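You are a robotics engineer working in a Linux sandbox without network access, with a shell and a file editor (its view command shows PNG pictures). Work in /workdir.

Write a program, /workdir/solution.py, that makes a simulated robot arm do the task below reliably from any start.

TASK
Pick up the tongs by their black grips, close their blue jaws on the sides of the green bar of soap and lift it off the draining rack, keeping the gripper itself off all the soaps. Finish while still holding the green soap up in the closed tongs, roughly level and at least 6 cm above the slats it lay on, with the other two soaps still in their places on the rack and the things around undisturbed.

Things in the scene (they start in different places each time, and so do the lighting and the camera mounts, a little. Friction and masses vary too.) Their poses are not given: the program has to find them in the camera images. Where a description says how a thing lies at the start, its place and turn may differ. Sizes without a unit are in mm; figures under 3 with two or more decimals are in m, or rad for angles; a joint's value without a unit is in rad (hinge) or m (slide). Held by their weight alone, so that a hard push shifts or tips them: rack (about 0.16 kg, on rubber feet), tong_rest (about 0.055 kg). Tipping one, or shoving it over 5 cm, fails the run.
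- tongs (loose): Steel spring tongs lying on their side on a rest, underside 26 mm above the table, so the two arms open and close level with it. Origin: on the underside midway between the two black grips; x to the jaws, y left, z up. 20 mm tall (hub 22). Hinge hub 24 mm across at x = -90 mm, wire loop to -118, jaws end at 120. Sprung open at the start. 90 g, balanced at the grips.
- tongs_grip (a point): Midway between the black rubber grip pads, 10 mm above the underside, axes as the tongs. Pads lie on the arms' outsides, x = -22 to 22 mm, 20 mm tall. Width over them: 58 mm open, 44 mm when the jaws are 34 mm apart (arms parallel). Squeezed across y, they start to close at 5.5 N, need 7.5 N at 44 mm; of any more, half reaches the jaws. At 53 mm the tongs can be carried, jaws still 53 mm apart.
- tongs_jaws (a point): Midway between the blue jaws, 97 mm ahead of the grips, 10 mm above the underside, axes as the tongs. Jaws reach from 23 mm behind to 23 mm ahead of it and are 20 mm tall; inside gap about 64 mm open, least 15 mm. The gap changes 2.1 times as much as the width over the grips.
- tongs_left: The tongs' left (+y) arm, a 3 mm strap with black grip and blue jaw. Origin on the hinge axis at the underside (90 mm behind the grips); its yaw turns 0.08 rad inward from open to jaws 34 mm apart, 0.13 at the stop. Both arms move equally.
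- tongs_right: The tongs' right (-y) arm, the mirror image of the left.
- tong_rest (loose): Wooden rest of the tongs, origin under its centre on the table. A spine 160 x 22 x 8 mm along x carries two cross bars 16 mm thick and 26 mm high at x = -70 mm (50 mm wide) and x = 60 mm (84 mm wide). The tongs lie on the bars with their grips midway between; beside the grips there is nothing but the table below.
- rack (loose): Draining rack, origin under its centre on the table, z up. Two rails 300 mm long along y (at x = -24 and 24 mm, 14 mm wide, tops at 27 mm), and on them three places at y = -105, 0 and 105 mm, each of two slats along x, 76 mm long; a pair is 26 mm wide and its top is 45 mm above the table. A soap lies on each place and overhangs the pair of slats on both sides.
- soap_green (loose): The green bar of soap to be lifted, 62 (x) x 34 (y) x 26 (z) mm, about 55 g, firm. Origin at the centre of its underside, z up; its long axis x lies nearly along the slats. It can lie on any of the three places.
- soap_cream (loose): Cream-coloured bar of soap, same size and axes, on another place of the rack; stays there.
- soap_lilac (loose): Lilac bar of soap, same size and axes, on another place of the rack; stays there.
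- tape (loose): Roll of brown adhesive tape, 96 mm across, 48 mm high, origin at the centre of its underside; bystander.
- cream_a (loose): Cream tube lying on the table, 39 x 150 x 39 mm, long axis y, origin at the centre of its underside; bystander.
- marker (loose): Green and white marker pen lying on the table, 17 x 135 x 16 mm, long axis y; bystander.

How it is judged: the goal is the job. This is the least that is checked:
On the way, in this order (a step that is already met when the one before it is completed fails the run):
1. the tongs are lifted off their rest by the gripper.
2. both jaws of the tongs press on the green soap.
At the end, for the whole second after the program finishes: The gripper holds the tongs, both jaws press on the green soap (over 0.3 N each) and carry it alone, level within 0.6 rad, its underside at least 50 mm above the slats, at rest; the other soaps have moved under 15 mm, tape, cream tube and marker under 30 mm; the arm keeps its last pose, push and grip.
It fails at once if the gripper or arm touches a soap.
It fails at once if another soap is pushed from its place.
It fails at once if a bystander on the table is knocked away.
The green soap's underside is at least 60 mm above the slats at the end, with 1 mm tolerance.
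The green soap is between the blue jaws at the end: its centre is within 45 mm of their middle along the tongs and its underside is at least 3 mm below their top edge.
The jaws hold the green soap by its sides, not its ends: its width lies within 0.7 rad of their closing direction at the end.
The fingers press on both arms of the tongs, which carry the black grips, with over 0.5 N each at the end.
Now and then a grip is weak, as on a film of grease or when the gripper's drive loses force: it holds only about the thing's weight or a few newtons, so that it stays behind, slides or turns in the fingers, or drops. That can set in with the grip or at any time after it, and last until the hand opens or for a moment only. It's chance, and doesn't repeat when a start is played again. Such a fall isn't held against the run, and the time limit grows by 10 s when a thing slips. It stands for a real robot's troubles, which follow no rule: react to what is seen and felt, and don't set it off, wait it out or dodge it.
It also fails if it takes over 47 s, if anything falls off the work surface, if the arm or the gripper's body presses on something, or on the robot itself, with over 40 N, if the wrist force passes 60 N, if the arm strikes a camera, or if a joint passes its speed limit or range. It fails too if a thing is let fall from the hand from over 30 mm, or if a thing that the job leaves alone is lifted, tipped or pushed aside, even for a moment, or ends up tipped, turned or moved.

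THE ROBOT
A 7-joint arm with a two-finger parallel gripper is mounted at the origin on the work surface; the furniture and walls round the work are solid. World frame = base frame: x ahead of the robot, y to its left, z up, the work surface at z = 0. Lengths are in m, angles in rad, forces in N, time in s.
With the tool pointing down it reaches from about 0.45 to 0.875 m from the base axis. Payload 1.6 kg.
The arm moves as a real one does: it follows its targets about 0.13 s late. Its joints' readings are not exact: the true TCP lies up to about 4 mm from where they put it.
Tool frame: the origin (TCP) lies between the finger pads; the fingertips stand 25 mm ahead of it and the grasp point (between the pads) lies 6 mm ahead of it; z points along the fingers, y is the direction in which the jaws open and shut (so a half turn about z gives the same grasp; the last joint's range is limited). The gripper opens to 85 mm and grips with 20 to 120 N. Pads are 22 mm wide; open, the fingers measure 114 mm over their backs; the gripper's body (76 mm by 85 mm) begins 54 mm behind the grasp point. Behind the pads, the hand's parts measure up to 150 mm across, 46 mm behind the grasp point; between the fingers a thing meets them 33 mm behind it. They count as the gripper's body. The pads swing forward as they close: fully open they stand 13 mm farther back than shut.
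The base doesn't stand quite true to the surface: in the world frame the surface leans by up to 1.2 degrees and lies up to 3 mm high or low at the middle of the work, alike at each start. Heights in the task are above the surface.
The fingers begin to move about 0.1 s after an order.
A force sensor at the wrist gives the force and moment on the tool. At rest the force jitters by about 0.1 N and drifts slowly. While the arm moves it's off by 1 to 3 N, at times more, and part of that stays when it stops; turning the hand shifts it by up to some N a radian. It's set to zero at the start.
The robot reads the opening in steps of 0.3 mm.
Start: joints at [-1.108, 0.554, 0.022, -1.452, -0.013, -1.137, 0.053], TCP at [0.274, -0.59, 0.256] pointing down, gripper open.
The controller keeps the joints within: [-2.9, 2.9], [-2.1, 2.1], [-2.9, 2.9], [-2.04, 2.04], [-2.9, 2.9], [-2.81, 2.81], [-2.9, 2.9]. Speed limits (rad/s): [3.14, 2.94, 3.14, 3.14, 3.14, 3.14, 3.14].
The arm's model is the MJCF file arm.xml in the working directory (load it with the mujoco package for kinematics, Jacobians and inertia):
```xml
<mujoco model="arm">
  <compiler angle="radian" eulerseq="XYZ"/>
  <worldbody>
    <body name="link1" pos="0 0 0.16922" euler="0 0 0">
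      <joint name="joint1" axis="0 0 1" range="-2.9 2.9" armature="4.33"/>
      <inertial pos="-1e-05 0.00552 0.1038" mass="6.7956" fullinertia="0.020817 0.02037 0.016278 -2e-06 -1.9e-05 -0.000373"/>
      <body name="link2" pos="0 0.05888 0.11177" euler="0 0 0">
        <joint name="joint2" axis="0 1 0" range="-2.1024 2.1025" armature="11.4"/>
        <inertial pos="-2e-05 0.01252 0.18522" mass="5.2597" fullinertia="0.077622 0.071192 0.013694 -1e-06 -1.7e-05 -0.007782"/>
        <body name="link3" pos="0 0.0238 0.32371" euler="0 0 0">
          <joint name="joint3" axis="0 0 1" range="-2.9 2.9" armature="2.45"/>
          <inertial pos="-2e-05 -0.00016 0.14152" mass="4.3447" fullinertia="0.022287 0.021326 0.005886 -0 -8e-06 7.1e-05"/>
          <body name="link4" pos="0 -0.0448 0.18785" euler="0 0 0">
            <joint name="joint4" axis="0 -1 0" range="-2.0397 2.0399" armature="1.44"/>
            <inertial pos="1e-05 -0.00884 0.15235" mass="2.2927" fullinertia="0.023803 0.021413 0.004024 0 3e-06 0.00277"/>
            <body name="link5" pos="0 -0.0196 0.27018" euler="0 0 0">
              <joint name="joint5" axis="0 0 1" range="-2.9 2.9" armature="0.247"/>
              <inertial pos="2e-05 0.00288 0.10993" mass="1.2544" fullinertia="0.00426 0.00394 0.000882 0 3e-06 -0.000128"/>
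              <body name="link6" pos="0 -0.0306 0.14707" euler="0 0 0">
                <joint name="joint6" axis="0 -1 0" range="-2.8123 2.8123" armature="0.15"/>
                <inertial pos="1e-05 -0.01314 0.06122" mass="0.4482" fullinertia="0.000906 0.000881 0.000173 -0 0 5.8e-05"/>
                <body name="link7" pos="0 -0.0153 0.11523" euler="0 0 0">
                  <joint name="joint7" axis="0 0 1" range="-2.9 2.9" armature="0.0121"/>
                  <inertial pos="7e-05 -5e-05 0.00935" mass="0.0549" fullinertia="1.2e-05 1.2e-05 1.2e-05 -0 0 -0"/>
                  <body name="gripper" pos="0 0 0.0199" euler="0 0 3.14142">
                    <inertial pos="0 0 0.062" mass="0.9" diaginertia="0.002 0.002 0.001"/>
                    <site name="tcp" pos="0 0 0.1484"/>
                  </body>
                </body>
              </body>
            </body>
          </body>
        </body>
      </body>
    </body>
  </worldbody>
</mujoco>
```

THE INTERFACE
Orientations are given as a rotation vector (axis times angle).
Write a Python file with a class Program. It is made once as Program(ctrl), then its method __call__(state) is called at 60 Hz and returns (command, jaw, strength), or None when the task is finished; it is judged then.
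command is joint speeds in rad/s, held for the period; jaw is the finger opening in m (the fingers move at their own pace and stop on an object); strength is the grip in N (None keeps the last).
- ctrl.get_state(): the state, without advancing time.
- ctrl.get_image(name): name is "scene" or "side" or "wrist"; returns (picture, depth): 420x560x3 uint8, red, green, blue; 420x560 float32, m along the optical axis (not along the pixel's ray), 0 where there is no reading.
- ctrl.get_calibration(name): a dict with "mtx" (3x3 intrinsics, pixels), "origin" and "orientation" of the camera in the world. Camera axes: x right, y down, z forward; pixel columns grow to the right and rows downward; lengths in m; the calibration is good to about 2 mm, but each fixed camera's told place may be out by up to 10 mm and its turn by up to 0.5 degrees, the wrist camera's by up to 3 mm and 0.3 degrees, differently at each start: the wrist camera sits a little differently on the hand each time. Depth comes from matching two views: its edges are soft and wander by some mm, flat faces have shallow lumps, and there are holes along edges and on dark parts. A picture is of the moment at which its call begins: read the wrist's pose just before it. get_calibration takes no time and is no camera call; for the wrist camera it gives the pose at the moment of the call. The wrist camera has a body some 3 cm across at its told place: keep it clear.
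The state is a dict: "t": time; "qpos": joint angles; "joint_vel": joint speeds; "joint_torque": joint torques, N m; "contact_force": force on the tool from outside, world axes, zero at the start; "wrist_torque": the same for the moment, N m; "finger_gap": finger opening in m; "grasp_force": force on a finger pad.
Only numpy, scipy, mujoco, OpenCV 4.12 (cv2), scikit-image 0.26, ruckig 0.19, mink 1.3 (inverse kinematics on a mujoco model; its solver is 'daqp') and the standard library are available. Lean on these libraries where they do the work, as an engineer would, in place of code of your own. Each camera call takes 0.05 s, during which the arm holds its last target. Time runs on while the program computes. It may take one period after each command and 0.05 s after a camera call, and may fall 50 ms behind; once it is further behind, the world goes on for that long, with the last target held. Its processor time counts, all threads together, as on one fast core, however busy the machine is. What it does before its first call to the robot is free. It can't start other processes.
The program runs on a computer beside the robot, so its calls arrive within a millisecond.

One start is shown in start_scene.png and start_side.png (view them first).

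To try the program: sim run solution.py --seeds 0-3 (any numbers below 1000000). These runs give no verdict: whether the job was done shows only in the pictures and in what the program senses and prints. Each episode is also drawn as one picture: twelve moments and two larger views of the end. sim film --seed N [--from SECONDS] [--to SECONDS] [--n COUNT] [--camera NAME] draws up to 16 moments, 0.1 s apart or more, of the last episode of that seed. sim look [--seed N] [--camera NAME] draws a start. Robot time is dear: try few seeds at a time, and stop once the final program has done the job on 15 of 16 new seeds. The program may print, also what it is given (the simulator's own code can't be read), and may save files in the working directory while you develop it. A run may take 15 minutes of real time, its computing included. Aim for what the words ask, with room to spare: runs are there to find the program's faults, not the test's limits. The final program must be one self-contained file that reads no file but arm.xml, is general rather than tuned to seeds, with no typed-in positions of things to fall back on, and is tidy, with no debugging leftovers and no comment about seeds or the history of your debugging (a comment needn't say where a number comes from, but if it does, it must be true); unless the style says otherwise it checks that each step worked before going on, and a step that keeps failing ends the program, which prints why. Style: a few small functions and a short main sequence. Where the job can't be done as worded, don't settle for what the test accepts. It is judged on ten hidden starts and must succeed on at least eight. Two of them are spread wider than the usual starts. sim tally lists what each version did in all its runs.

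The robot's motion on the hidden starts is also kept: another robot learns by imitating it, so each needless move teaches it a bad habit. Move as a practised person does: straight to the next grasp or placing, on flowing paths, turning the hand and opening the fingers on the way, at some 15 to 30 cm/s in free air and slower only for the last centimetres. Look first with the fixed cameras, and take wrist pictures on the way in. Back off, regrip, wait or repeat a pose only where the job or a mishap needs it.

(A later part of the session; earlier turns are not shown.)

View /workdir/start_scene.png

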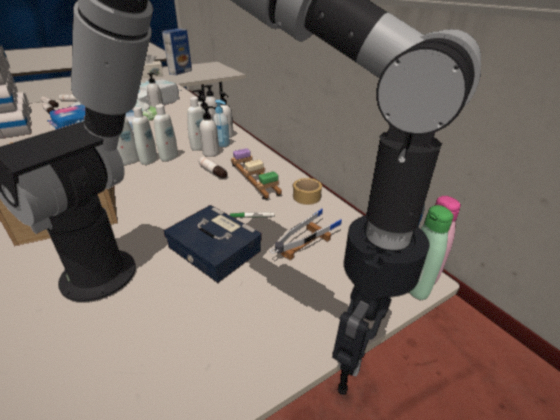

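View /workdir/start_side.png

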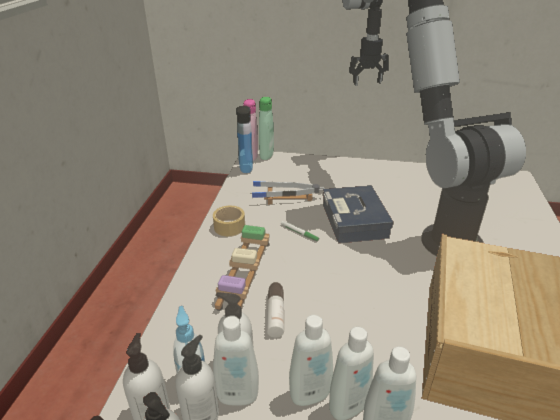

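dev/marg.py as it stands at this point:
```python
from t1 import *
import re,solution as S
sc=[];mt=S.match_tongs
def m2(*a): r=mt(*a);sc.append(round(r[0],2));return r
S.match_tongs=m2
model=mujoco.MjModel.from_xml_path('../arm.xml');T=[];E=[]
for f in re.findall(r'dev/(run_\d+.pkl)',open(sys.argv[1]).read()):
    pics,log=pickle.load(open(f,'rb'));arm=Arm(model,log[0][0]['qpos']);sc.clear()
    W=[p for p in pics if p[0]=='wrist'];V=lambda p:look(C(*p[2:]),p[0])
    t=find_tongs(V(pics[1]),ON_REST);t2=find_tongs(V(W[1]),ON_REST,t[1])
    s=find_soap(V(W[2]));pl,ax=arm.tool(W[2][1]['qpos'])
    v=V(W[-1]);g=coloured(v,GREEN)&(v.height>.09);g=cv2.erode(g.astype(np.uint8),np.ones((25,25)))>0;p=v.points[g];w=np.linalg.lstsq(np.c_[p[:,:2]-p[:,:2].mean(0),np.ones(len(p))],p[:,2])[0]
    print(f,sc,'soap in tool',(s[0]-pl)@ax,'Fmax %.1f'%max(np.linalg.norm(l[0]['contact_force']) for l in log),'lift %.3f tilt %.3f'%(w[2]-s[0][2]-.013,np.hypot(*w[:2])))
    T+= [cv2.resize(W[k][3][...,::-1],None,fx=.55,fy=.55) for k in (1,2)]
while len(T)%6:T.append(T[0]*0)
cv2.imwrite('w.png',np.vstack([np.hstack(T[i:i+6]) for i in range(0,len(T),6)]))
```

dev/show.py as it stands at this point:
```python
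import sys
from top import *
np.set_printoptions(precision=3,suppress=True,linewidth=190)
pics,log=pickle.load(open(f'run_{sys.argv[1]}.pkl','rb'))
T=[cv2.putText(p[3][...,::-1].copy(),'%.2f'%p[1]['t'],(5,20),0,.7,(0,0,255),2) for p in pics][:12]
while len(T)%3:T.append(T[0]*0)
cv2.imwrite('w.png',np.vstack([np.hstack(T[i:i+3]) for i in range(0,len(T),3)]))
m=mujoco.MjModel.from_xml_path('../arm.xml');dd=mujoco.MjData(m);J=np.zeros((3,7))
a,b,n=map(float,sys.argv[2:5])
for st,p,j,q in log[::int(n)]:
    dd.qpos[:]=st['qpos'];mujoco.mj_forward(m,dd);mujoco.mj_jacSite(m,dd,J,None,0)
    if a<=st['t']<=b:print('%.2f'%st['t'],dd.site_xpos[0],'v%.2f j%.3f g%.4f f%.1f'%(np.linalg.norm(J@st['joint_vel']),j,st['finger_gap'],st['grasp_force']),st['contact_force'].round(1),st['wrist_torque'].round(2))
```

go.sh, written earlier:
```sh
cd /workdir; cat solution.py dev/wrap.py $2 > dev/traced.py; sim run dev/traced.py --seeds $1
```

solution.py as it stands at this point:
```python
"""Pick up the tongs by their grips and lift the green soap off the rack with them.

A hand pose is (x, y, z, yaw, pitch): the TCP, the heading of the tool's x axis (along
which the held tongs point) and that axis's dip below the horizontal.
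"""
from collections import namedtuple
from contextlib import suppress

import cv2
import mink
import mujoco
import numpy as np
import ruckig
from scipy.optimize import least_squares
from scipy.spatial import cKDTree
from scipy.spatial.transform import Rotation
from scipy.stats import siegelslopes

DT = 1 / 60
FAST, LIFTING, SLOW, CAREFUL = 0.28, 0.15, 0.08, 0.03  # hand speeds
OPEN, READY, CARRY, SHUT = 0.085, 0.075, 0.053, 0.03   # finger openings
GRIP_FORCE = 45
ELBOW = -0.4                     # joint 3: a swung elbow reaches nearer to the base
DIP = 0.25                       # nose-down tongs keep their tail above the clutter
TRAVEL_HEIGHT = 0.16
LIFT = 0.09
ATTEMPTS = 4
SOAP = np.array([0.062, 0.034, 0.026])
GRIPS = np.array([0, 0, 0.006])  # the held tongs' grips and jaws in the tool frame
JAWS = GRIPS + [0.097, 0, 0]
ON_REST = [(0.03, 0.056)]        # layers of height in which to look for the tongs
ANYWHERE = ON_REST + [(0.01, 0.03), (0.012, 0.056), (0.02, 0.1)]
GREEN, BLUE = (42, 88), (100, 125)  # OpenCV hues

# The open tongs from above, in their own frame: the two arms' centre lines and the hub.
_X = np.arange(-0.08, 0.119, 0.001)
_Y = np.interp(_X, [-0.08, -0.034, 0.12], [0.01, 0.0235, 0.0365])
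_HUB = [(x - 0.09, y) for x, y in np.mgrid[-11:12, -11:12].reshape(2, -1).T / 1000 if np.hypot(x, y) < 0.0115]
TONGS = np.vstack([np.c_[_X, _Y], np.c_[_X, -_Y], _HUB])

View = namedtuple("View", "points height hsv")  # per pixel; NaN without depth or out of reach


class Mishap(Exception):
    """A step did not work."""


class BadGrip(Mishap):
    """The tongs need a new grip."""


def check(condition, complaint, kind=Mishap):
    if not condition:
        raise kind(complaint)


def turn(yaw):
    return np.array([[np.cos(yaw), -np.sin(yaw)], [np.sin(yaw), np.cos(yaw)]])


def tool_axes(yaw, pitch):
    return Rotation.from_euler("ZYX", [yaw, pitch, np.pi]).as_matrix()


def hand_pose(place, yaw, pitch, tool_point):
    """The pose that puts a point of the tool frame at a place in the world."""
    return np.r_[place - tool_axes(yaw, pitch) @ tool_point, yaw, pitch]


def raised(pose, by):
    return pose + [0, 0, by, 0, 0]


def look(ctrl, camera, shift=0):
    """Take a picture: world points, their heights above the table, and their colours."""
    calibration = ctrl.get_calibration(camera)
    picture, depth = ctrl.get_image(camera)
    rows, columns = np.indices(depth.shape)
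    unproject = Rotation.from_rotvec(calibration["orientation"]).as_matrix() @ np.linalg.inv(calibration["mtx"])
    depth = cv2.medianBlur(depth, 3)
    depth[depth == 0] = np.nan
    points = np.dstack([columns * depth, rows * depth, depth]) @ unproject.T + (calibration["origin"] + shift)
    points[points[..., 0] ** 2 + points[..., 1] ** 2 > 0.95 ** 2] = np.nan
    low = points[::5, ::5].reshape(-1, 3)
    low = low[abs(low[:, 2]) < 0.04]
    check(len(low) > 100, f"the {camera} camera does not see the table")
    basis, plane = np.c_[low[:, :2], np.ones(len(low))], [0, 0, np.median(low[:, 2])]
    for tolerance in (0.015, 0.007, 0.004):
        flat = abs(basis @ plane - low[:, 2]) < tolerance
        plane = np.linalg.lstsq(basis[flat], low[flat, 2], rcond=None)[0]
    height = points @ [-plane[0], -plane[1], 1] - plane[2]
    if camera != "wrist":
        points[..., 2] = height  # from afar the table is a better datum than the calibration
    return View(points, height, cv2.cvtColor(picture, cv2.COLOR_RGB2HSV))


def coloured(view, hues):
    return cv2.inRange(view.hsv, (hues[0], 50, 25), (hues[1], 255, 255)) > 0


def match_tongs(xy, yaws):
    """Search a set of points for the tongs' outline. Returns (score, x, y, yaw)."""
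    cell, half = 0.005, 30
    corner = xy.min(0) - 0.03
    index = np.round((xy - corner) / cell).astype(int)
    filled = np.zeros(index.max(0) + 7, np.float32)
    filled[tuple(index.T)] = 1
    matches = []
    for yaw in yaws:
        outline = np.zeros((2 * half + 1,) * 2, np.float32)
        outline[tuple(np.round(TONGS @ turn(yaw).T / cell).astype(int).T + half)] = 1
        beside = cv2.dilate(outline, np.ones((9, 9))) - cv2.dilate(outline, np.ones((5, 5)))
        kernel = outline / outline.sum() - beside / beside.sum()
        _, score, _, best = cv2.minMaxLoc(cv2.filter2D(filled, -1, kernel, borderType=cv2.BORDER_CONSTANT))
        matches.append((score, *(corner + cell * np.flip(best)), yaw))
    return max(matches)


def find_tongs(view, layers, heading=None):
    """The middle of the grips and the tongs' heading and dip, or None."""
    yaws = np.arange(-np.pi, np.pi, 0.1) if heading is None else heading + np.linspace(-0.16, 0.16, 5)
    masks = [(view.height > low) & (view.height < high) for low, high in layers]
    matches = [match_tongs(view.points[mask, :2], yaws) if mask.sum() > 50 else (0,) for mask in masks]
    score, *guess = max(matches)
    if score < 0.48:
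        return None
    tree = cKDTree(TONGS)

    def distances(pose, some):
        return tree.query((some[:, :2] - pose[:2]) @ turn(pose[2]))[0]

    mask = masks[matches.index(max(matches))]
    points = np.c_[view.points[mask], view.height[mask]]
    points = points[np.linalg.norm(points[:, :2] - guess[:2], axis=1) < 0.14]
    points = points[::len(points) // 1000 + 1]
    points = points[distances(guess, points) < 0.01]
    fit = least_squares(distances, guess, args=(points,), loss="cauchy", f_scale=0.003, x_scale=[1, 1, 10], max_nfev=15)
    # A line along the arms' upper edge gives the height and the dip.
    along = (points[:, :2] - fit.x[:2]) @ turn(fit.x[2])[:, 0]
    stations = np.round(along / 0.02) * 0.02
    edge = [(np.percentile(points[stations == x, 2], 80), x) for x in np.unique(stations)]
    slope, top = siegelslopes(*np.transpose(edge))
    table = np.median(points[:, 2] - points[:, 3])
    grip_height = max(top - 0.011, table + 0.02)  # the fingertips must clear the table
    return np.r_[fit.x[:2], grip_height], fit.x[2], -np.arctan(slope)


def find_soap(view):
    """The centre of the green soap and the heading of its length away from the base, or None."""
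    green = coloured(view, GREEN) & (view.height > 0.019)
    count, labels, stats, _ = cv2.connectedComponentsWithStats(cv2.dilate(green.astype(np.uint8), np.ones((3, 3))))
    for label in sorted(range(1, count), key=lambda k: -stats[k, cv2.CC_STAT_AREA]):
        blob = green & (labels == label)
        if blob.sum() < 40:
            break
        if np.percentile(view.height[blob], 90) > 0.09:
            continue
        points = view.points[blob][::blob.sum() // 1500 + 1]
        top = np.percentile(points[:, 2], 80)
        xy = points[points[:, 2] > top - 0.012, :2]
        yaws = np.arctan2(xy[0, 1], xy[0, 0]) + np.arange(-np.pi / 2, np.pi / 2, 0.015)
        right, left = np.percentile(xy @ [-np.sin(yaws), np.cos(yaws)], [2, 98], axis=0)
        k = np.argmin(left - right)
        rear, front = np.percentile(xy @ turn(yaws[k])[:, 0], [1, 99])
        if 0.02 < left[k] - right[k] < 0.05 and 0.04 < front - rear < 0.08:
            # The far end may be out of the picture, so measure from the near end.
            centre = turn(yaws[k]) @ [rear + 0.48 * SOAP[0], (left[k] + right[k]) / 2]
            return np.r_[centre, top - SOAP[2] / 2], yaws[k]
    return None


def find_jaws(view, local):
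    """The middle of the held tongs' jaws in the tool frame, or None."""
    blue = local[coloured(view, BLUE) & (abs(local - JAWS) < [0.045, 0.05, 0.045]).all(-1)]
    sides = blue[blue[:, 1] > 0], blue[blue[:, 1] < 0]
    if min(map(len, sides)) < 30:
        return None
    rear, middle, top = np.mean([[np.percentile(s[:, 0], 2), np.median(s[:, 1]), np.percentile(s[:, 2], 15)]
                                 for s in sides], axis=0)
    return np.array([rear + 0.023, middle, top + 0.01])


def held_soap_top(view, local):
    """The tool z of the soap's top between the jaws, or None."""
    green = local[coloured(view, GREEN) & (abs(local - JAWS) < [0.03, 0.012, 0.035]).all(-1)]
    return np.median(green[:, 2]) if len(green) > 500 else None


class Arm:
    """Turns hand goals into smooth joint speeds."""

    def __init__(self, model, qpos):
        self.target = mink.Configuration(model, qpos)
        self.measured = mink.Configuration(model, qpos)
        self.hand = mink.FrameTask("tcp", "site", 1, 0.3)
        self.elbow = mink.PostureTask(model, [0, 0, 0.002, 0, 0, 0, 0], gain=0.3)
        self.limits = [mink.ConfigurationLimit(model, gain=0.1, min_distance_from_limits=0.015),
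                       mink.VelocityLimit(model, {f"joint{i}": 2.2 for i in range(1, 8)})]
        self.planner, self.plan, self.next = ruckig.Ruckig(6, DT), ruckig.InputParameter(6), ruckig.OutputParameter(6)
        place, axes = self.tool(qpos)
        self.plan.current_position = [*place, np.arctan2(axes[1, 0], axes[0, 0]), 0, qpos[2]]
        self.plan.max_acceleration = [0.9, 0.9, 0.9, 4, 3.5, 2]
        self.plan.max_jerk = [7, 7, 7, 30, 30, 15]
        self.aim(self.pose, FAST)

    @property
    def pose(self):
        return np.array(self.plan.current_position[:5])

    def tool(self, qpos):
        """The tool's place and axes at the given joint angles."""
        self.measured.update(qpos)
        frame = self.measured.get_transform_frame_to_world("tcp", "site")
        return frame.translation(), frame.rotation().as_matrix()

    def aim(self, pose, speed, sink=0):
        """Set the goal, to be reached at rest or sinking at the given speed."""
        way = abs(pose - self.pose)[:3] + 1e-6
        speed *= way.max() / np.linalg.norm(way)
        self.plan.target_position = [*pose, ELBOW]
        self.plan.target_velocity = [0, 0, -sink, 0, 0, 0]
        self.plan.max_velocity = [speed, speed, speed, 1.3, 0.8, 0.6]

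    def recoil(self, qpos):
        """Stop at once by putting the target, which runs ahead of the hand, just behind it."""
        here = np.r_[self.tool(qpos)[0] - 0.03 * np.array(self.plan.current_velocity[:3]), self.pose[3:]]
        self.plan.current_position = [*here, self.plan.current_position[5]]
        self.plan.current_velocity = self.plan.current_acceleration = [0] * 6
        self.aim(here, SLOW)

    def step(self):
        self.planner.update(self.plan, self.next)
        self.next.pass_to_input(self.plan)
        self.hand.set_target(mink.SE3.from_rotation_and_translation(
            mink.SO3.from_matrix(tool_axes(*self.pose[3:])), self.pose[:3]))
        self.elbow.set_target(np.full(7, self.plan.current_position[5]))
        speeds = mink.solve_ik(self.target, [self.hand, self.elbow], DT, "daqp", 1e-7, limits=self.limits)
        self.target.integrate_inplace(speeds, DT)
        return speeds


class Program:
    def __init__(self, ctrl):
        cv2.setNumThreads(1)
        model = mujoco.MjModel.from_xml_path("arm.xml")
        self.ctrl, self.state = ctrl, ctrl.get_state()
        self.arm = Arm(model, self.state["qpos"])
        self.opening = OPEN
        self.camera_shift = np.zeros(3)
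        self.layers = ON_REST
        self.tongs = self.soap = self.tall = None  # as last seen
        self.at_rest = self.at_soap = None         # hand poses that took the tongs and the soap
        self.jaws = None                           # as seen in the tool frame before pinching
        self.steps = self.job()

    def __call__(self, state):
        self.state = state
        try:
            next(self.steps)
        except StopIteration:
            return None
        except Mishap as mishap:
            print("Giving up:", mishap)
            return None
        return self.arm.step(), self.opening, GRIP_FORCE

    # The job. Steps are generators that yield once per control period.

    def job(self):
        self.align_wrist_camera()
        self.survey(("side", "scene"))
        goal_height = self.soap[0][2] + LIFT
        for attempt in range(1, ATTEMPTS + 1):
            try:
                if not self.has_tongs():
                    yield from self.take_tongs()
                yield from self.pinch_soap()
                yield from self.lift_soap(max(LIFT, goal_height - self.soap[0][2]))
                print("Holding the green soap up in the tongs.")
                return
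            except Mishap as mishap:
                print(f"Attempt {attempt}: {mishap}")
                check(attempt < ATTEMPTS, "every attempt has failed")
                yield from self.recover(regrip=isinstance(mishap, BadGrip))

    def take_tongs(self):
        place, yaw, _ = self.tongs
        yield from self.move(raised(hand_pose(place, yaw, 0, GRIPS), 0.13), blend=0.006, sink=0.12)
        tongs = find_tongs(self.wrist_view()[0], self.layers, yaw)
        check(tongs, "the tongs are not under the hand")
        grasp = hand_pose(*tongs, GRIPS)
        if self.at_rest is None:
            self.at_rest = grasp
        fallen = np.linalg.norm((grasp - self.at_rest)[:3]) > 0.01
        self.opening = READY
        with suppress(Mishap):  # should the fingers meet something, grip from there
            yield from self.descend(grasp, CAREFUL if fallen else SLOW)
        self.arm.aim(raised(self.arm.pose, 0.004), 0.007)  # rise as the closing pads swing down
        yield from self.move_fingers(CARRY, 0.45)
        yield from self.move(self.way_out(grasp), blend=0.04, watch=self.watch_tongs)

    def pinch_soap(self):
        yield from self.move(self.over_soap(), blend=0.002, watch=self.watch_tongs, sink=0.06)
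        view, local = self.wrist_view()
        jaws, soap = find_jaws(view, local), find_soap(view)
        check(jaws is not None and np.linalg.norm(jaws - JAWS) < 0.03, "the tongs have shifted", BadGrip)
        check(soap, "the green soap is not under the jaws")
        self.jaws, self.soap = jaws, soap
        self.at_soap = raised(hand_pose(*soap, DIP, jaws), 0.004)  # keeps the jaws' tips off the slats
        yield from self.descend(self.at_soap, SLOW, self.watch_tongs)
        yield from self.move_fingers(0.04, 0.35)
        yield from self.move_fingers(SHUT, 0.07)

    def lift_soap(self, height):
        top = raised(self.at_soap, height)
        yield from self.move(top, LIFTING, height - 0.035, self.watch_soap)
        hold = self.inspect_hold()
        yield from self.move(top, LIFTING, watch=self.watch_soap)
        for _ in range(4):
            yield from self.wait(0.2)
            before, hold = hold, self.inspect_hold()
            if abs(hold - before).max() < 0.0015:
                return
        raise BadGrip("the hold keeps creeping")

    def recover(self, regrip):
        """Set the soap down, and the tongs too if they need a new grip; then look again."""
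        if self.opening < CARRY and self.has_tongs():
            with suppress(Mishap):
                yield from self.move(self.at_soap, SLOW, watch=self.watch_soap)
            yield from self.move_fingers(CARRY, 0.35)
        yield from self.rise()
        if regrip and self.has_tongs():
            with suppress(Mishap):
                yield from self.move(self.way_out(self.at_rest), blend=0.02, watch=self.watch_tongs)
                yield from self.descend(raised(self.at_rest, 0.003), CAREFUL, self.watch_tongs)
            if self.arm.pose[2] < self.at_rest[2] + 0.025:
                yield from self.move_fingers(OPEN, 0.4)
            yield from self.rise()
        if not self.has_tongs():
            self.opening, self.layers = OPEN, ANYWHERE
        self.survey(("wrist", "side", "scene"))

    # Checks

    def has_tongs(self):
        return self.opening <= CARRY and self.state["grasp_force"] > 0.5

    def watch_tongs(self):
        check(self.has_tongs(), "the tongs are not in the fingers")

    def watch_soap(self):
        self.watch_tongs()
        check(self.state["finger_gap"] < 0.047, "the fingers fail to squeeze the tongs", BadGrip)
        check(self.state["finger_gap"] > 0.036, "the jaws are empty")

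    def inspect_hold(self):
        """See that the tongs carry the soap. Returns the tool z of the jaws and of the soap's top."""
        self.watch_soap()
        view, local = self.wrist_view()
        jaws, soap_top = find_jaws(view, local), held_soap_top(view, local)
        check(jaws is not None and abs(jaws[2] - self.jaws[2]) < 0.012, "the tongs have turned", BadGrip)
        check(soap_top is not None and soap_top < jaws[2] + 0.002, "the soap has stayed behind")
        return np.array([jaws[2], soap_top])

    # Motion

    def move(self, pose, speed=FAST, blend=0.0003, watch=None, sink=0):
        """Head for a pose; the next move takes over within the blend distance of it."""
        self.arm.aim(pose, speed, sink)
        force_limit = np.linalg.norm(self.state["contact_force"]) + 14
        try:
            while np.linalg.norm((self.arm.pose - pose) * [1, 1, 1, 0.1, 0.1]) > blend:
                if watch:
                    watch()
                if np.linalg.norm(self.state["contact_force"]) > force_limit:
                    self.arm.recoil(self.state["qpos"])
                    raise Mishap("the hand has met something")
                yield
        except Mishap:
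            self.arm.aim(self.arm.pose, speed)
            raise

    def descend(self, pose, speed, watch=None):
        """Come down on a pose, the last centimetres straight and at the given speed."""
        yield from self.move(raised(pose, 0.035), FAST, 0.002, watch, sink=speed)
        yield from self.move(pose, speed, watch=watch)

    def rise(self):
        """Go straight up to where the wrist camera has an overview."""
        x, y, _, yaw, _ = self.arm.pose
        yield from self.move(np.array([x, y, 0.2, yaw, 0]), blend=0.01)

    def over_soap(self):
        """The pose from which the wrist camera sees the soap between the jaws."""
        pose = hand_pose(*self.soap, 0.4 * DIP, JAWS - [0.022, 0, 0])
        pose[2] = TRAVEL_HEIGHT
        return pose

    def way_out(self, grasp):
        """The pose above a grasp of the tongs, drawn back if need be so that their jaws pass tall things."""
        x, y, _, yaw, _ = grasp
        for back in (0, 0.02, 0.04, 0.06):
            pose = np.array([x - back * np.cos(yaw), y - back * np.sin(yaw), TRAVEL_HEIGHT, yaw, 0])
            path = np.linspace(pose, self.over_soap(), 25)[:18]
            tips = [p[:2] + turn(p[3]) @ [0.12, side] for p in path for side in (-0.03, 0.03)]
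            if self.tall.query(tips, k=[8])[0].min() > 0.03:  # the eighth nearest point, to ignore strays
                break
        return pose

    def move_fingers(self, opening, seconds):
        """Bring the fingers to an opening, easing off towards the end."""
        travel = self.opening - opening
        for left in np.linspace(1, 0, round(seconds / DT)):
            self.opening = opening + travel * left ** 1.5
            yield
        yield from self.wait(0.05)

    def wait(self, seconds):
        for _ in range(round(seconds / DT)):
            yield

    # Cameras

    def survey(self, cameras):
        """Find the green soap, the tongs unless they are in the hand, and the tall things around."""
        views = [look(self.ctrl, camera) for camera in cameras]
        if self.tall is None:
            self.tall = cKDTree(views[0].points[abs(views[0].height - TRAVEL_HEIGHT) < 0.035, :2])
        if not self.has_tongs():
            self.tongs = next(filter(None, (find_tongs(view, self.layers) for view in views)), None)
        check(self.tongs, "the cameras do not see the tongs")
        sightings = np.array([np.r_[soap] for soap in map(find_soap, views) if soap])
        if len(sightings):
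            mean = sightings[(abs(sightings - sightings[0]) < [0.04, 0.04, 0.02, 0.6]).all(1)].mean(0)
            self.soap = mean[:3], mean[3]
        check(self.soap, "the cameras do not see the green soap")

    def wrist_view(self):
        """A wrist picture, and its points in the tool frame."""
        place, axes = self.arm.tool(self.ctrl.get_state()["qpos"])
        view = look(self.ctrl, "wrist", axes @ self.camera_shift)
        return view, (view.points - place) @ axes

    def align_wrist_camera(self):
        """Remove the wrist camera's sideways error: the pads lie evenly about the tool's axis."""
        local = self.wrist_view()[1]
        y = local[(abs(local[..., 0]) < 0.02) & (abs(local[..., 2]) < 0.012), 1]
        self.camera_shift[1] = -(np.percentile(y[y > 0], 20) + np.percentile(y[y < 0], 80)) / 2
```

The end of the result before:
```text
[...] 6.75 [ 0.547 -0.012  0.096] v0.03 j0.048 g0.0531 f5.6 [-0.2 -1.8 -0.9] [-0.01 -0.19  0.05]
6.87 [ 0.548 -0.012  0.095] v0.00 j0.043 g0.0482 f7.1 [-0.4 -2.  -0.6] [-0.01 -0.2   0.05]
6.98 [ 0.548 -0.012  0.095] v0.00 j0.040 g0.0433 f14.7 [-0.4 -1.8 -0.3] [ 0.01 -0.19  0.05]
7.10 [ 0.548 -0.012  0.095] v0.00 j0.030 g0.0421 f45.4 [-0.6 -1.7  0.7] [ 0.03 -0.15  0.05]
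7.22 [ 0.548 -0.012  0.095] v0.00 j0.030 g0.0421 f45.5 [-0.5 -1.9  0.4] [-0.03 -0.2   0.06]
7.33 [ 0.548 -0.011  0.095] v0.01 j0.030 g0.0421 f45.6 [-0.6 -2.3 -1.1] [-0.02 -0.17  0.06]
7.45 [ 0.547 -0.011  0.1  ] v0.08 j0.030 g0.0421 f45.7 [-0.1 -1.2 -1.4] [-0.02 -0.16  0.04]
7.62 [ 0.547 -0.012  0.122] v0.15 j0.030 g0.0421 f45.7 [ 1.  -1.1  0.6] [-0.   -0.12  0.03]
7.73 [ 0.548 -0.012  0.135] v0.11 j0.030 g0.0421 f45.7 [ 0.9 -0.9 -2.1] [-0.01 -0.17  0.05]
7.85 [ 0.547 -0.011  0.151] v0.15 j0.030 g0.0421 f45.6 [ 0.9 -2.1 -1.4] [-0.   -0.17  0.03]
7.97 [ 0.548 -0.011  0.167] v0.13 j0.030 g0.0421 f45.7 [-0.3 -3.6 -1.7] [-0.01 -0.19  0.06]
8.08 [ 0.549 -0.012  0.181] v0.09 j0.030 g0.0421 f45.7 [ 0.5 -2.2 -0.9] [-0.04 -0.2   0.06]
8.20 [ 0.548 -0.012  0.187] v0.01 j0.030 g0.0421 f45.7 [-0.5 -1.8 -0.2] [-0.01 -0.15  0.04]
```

```bash
cd /workdir/dev; python - <<'E'
import pickle,numpy as np
np.set_printoptions(precision=4,suppress=True)
pics,log=pickle.load(open('run_18846118.pkl','rb'))
for st,p,j,q in log[::4]:
    if 2.5<st['t']<3.25: print(round(st['t'],2),p)
E
```

```text
2.53 [ 0.4294 -0.2815  0.0818 -0.138   0.012 ]
2.6 [ 0.4294 -0.2813  0.0765 -0.1377  0.0123]
2.67 [ 0.4294 -0.2792  0.0712 -0.1377  0.0123]
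2.73 [ 0.4294 -0.2759  0.0658 -0.1377  0.0123]
2.8 [ 0.4294 -0.2734  0.0605 -0.1377  0.0123]
2.87 [ 0.4294 -0.2738  0.0552 -0.1377  0.0123]
2.93 [ 0.4294 -0.2766  0.0499 -0.1377  0.0123]
3.0 [ 0.4294 -0.2798  0.0456 -0.1377  0.0123]
3.07 [ 0.4294 -0.2815  0.0438 -0.1377  0.0123]
3.13 [ 0.4294 -0.2815  0.0439 -0.1377  0.0123]
3.2 [ 0.4294 -0.2814  0.0444 -0.1377  0.0123]
```

```bash
cd /workdir; python - <<'E'
s=open('solution.py').read()
def rep(a,b):
    global s
    assert s.count(a)==1,a
    s=s.replace(a,b)
def between(a,b,new):
    global s
    i=s.index(a);j=s.index(b,i);s=s[:i]+new+s[j:]
between('class Arm:','class Program','''def straight_leg(change, speed):
    """The steps, one per period, of a jerk-limited straight change of pose and elbow angle."""
    sizes = np.r_[np.linalg.norm(change[:3]), abs(change[3:])] + 1e-4
    plan, trajectory = ruckig.InputParameter(1), ruckig.Trajectory(1)
    plan.current_position, plan.target_position = [0], [1]
    plan.max_velocity = [min([speed, 1.3, 0.8, 0.6] / sizes)]
    plan.max_acceleration = [min([1, 4, 3.5, 2] / sizes)]
    plan.max_jerk = [min([8, 30, 30, 15] / sizes)]
    ruckig.Ruckig(1).calculate(plan, trajectory)
    times = np.minimum(np.arange(0, trajectory.duration + DT, DT), trajectory.duration)
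    return deque(np.outer(np.diff([trajectory.at_time(t)[0][0] for t in times]), change))


class Arm:
    """Turns hand goals into joint speeds. Straight legs that overlap in time add up to a rounded path."""

    def __init__(self, model, qpos):
        self.target = mink.Configuration(model, qpos)
        self.measured = mink.Configuration(model, qpos)
        self.hand = mink.FrameTask("tcp", "site", 1, 0.3)
        self.elbow = mink.PostureTask(model, [0, 0, 0.002, 0, 0, 0, 0], gain=0.3)
        self.limits = [mink.ConfigurationLimit(model, gain=0.1, min_distance_from_limits=0.015),
                       mink.VelocityLimit(model, {f"joint{i}": 2.2 for i in range(1, 8)})]
        place, axes = self.tool(qpos)
        self.now = self.goal = np.r_[place, np.arctan2(axes[1, 0], axes[0, 0]), 0, qpos[2]]
        self.stride = np.zeros(6)
        self.legs = []

    @property
    def pose(self):
        return self.now[:5]

    def tool(self, qpos):
        """The tool's place and axes at the given joint angles."""
        self.measured.update(qpos)
        frame = self.measured.get_transform_frame_to_world("tcp", "site")
        return frame.translation(), frame.rotation().as_matrix()

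    def aim(self, pose, speed):
        """Start a leg from the last goal to a new one, and return it."""
        goal = np.r_[pose, ELBOW]
        self.legs.append(straight_leg(goal - self.goal, speed))
        self.goal = goal
        return self.legs[-1]

    def brake(self):
        self.legs = [deque(np.outer(np.linspace(1, 0, 12), self.stride))]
        self.goal = self.now + sum(self.legs[0])

    def recoil(self, qpos):
        """Stop at once by putting the target, which runs ahead of the hand, just behind it."""
        self.now = self.goal = np.r_[self.tool(qpos)[0] - 2 * self.stride[:3], self.now[3:]]
        self.stride, self.legs = np.zeros(6), []

    def step(self):
        self.legs = [leg for leg in self.legs if leg]
        self.stride = sum((leg.popleft() for leg in self.legs), np.zeros(6))
        self.now = self.now + self.stride
        self.hand.set_target(mink.SE3.from_rotation_and_translation(
            mink.SO3.from_matrix(tool_axes(*self.pose[3:])), self.pose[:3]))
        self.elbow.set_target(np.full(7, self.now[5]))
        speeds = mink.solve_ik(self.target, [self.hand, self.elbow], DT, "daqp", 1e-7, limits=self.limits)
        self.target.integrate_inplace(speeds, DT)
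        return speeds


''')
between('    def move(self','        force_limit','''    def move(self, pose, speed=FAST, overlap=0, watch=None):
        """Head for a pose, and return the overlap time before arriving, for the next move to start."""
        leg = self.arm.aim(pose, speed)
''')
rep("while np.linalg.norm((self.arm.pose - pose) * [1, 1, 1, 0.1, 0.1]) > blend:","while self.arm.time_left() > overlap:")
rep("        leg = self.arm.aim","        self.arm.aim")
rep('''new one, and return it."""''','''new one."""''')
rep('''        return self.legs[-1]
''','''
    def time_left(self):
        return max(map(len, self.legs), default=0) * DT
''')
rep("self.arm.aim(self.arm.pose, speed)","self.arm.brake()")
rep("FAST, 0.002, watch, sink=speed)","FAST, 0.22, watch)")
rep("yaw, 0]), blend=0.01)","yaw, 0]), overlap=0.1)")
rep("self.at_rest), blend=0.02","self.at_rest), overlap=0.25")
rep("(grasp), blend=0.04","(grasp), overlap=0.33")
rep('''        yield from self.move(raised(hand_pose(place, yaw, 0, GRIPS), 0.13), blend=0.006, sink=0.12)
''','''        rough = hand_pose(place, yaw, 0, GRIPS)
        yield from self.move(raised(rough, 0.16), overlap=0.33)
        self.arm.aim(raised(rough, 0.05), FAST)
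        yield from self.wait(0.27)
''')
rep('''        yield from self.move(self.over_soap(), blend=0.002, watch=self.watch_tongs, sink=0.06)
''','''        yield from self.move(self.over_soap(), overlap=0.22, watch=self.watch_tongs)
        self.arm.aim(raised(hand_pose(*self.soap, DIP, JAWS), 0.04), FAST)
        yield from self.wait(0.18)
''')
rep('''        yield from self.move(top, LIFTING, height - 0.035, self.watch_soap)
''','''        yield from self.move(top, LIFTING, 0.5, self.watch_soap)
''')
rep("import namedtuple","import deque, namedtuple")
open('solution.py','w').write(s)
E
sh dev/go.sh 18-19 | tee dev/b2.txt; cd dev; python marg.py b2.txt; python show.py $(grep -o 'run_[0-9]*' b2.txt | tail -1 | cut -c5-) 1.8 10 6 | cut -c1-60
```

```text
seed 18: ran (9.41 s, 0.26 s of it while the program computed)
  peaks (forces smoothed over 0.04 s; joint_speed as a share of its limit): {'wrist_N': 2.38, 'joint_speed': 0.24}
  printed:
    0.0 find_tongs [ 0.4297 -0.2728  0.0289 -0.1495  0.0001]
    0.0 find_soap [ 0.6331 -0.016   0.0566 -0.1281]
    0.0 find_soap [ 0.6431 -0.0262  0.0567 -0.1645]
    2.06 find_tongs [ 0.4285 -0.2813  0.0377 -0.1374  0.0131]
    5.56 find_jaws [ 0.0947 -0.0002  0.0083]
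    5.56 find_soap [ 0.6348 -0.0259  0.0595 -0.1649]
    7.31 find_jaws [ 0.0947 -0.0003  0.0109]
    7.31 held_soap_top [0.0033]
    8.06 find_jaws [ 0.0947 -0.0004  0.0108]
    8.06 held_soap_top [0.0034]
    Holding the green soap up in the tongs.
    end gap 0.0421 force 45.7 shift -0.0004 q3,q4 min [-0.4011 -1.8655] dev/run_18902595.pkl
seed 19: ran (10.18 s, 0.15 s of it while the program computed)
  peaks (forces smoothed over 0.04 s; joint_speed as a share of its limit): {'wrist_N': 2.41, 'joint_speed': 0.23}
  printed:
    0.0 find_tongs [ 0.4917 -0.1728  0.0306  0.1721  0.04  ]
    0.0 find_soap [ 0.617   0.1791  0.0581 -0.1661]
    0.0 find_soap [0.5918 0.1862 0.0573 0.2103]
    2.35 find_tongs [ 0.478  -0.1739  0.035   0.1644  0.0118]
    6.05 find_jaws [0.0929 0.0001 0.0082]
    6.05 find_soap [ 0.6067  0.1793  0.0576 -0.2158]
    8.08 find_jaws [0.0926 0.0001 0.0107]
    8.08 held_soap_top [0.0024]
    8.83 find_jaws [0.0927 0.0001 0.0106]
    8.83 held_soap_top [0.0024]
    Holding the green soap up in the tongs.
    end gap 0.0421 force 45.7 shift 0.0016 q3,q4 min [-0.4012 -1.8767] dev/run_18903555.pkl
seed 18 drawn, picture: /workdir/pics/film_55_18.png
seed 19 drawn, picture: /workdir/pics/film_55_19.png
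2 run
run_18902595.pkl [0.73, 0.99] soap in tool [ 0.0828 -0.0004  0.094 ] Fmax 5.2 lift 0.090 tilt 0.008
run_18903555.pkl [0.74, 0.98] soap in tool [ 0.0868 -0.0045  0.0961] Fmax 4.5 lift 0.090 tilt 0.003
1.80 [ 0.426 -0.3    0.217] v0.28 j0.085 g0.0850 f0.0 [-0.5 
1.90 [ 0.439 -0.275  0.213] v0.28 j0.085 g0.0850 f0.0 [0.3 0
2.00 [ 0.452 -0.251  0.21 ] v0.28 j0.085 g0.0850 f0.0 [-0.1 
2.10 [ 0.464 -0.226  0.206] v0.28 j0.085 g0.0850 f0.0 [-0.9 
2.20 [ 0.475 -0.202  0.202] v0.25 j0.085 g0.0850 f0.0 [-2.2 
2.30 [ 0.485 -0.184  0.198] v0.17 j0.085 g0.0850 f0.0 [0.3 0
2.45 [ 0.492 -0.173  0.182] v0.12 j0.075 g0.0850 f0.0 [-1.1 
2.55 [ 0.493 -0.173  0.168] v0.19 j0.075 g0.0795 f0.0 [-2.1 
2.65 [ 0.491 -0.172  0.143] v0.30 j0.075 g0.0749 f0.0 [ 1.2 
2.75 [ 0.485 -0.173  0.112] v0.30 j0.075 g0.0749 f0.0 [ 1.4 
2.85 [ 0.479 -0.173  0.089] v0.18 j0.075 g0.0749 f0.0 [-0.8 
2.95 [ 0.478 -0.173  0.076] v0.08 j0.075 g0.0749 f0.0 [-1.  
3.05 [ 0.479 -0.174  0.069] v0.07 j0.075 g0.0749 f0.0 [-0.7 
3.15 [ 0.48  -0.174  0.062] v0.08 j0.075 g0.0749 f0.0 [-0.7 
3.25 [ 0.48  -0.174  0.054] v0.08 j0.075 g0.0749 f0.0 [-2.3 
3.35 [ 0.479 -0.174  0.046] v0.07 j0.075 g0.0749 f0.0 [-0.4 
3.45 [ 0.478 -0.174  0.042] v0.02 j0.070 g0.0749 f0.0 [-1.2 
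3.55 [ 0.479 -0.174  0.041] v0.00 j0.064 g0.0718 f0.0 [-1.2 
3.65 [ 0.479 -0.174  0.042] v0.01 j0.058 g0.0651 f0.0 [-1.  
3.75 [ 0.479 -0.174  0.043] v0.01 j0.054 g0.0596 f0.0 [-1.2 
3.85 [ 0.479 -0.174  0.044] v0.01 j0.053 g0.0553 f5.2 [-1.  
3.95 [ 0.479 -0.174  0.044] v0.01 j0.053 g0.0531 f5.4 [-1.2 
4.05 [ 0.479 -0.174  0.045] v0.02 j0.053 g0.0531 f5.4 [-1.2 
4.15 [ 0.478 -0.174  0.05 ] v0.08 j0.053 g0.0531 f5.4 [-1.  
4.25 [ 0.477 -0.175  0.063] v0.18 j0.053 g0.0531 f5.4 [-1.6 
4.35 [ 0.477 -0.174  0.085] v0.26 j0.053 g0.0531 f5.4 [-1.3 
4.45 [ 0.478 -0.174  0.113] v0.28 j0.053 g0.0531 f5.4 [-1.  
4.55 [ 0.478 -0.174  0.138] v0.22 j0.053 g0.0531 f5.4 [-1.7 
4.65 [ 0.479 -0.17   0.155] v0.14 j0.053 g0.0531 f5.4 [-1.  
4.75 [ 0.481 -0.158  0.162] v0.18 j0.053 g0.0531 f5.4 [-1.5 
4.85 [ 0.485 -0.136  0.163] v0.26 j0.053 g0.0531 f5.4 [-2.5 
4.95 [ 0.489 -0.109  0.162] v0.28 j0.053 g0.0531 f5.4 [-2.6 
5.05 [ 0.492 -0.081  0.163] v0.28 j0.053 g0.0531 f5.4 [-0.3 
5.15 [ 0.496 -0.053  0.163] v0.28 j0.053 g0.0531 f5.4 [-1.4 
5.25 [ 0.5   -0.026  0.163] v0.27 j0.053 g0.0531 f5.4 [-0.3 
5.35 [0.504 0.002 0.163] v0.28 j0.053 g0.0531 f5.4 [-0.8  0.
5.45 [0.509 0.029 0.163] v0.28 j0.053 g0.0531 f5.4 [-1.7  0.
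5.55 [0.513 0.057 0.163] v0.28 j0.053 g0.0531 f5.4 [-2.7  1.
5.65 [0.517 0.085 0.163] v0.28 j0.053 g0.0531 f5.4 [-2.4 -0.
5.75 [0.521 0.112 0.163] v0.28 j0.053 g0.0531 f5.4 [-0.6 -1.
5.85 [0.525 0.139 0.163] v0.26 j0.053 g0.0531 f5.4 [-3.   2.
5.95 [0.529 0.161 0.163] v0.18 j0.053 g0.0531 f5.4 [-1.5  0.
6.05 [0.53  0.174 0.162] v0.09 j0.053 g0.0531 f5.4 [-1.1  0.
6.20 [0.527 0.18  0.155] v0.07 j0.053 g0.0531 f5.4 [-1.  -0.
6.30 [0.522 0.181 0.147] v0.12 j0.053 g0.0531 f5.4 [-2.  -0.
6.40 [0.517 0.183 0.136] v0.11 j0.053 g0.0531 f5.4 [-0.8 -1.
6.50 [0.516 0.187 0.128] v0.06 j0.053 g0.0531 f5.4 [ 0.2  1.
6.60 [0.518 0.192 0.127] v0.06 j0.053 g0.0531 f5.4 [-1.3  0.
6.70 [0.52  0.196 0.127] v0.03 j0.053 g0.0531 f5.4 [ 0.1  0.
6.80 [0.521 0.198 0.124] v0.06 j0.053 g0.0531 f5.4 [-0.7 -0.
6.90 [0.522 0.199 0.117] v0.08 j0.053 g0.0531 f5.4 [-0.9  0.
7.00 [0.522 0.199 0.109] v0.09 j0.053 g0.0531 f5.4 [ 0.4 -0.
7.10 [0.521 0.199 0.1  ] v0.08 j0.053 g0.0531 f5.4 [-1.2  1.
7.20 [0.521 0.198 0.094] v0.04 j0.052 g0.0531 f5.4 [-1.2  1.
7.30 [0.521 0.198 0.093] v0.00 j0.047 g0.0531 f5.4 [-0.9 -0.
7.40 [0.521 0.199 0.093] v0.00 j0.043 g0.0482 f7.0 [-0.9 -0.
7.50 [0.521 0.199 0.093] v0.00 j0.040 g0.0436 f7.8 [-0.8 -0.
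7.60 [0.521 0.199 0.093] v0.00 j0.035 g0.0421 f45.5 [-0.7 -0
7.70 [0.521 0.199 0.093] v0.00 j0.030 g0.0421 f45.6 [-0.9 -0
7.80 [0.521 0.199 0.093] v0.00 j0.030 g0.0421 f45.6 [-1.1 -0
7.90 [0.521 0.199 0.094] v0.03 j0.030 g0.0421 f45.6 [-0.7 -0
8.00 [0.52  0.198 0.1  ] v0.10 j0.030 g0.0421 f45.6 [-1.  -0
8.15 [0.521 0.198 0.122] v0.15 j0.030 g0.0421 f45.7 [-0.2 -0
8.25 [0.522 0.198 0.133] v0.10 j0.030 g0.0421 f45.6 [-0.6  0
8.35 [0.521 0.198 0.145] v0.13 j0.030 g0.0421 f45.7 [-1.3  0
8.45 [0.521 0.198 0.159] v0.15 j0.030 g0.0421 f45.7 [ 0.3  0
8.55 [0.522 0.199 0.174] v0.12 j0.030 g0.0421 f45.7 [-0.4  0
8.65 [0.522 0.199 0.182] v0.05 j0.030 g0.0421 f45.7 [-0.8  0
8.75 [0.521 0.199 0.184] v0.01 j0.030 g0.0421 f45.6 [-1.1 -0
```

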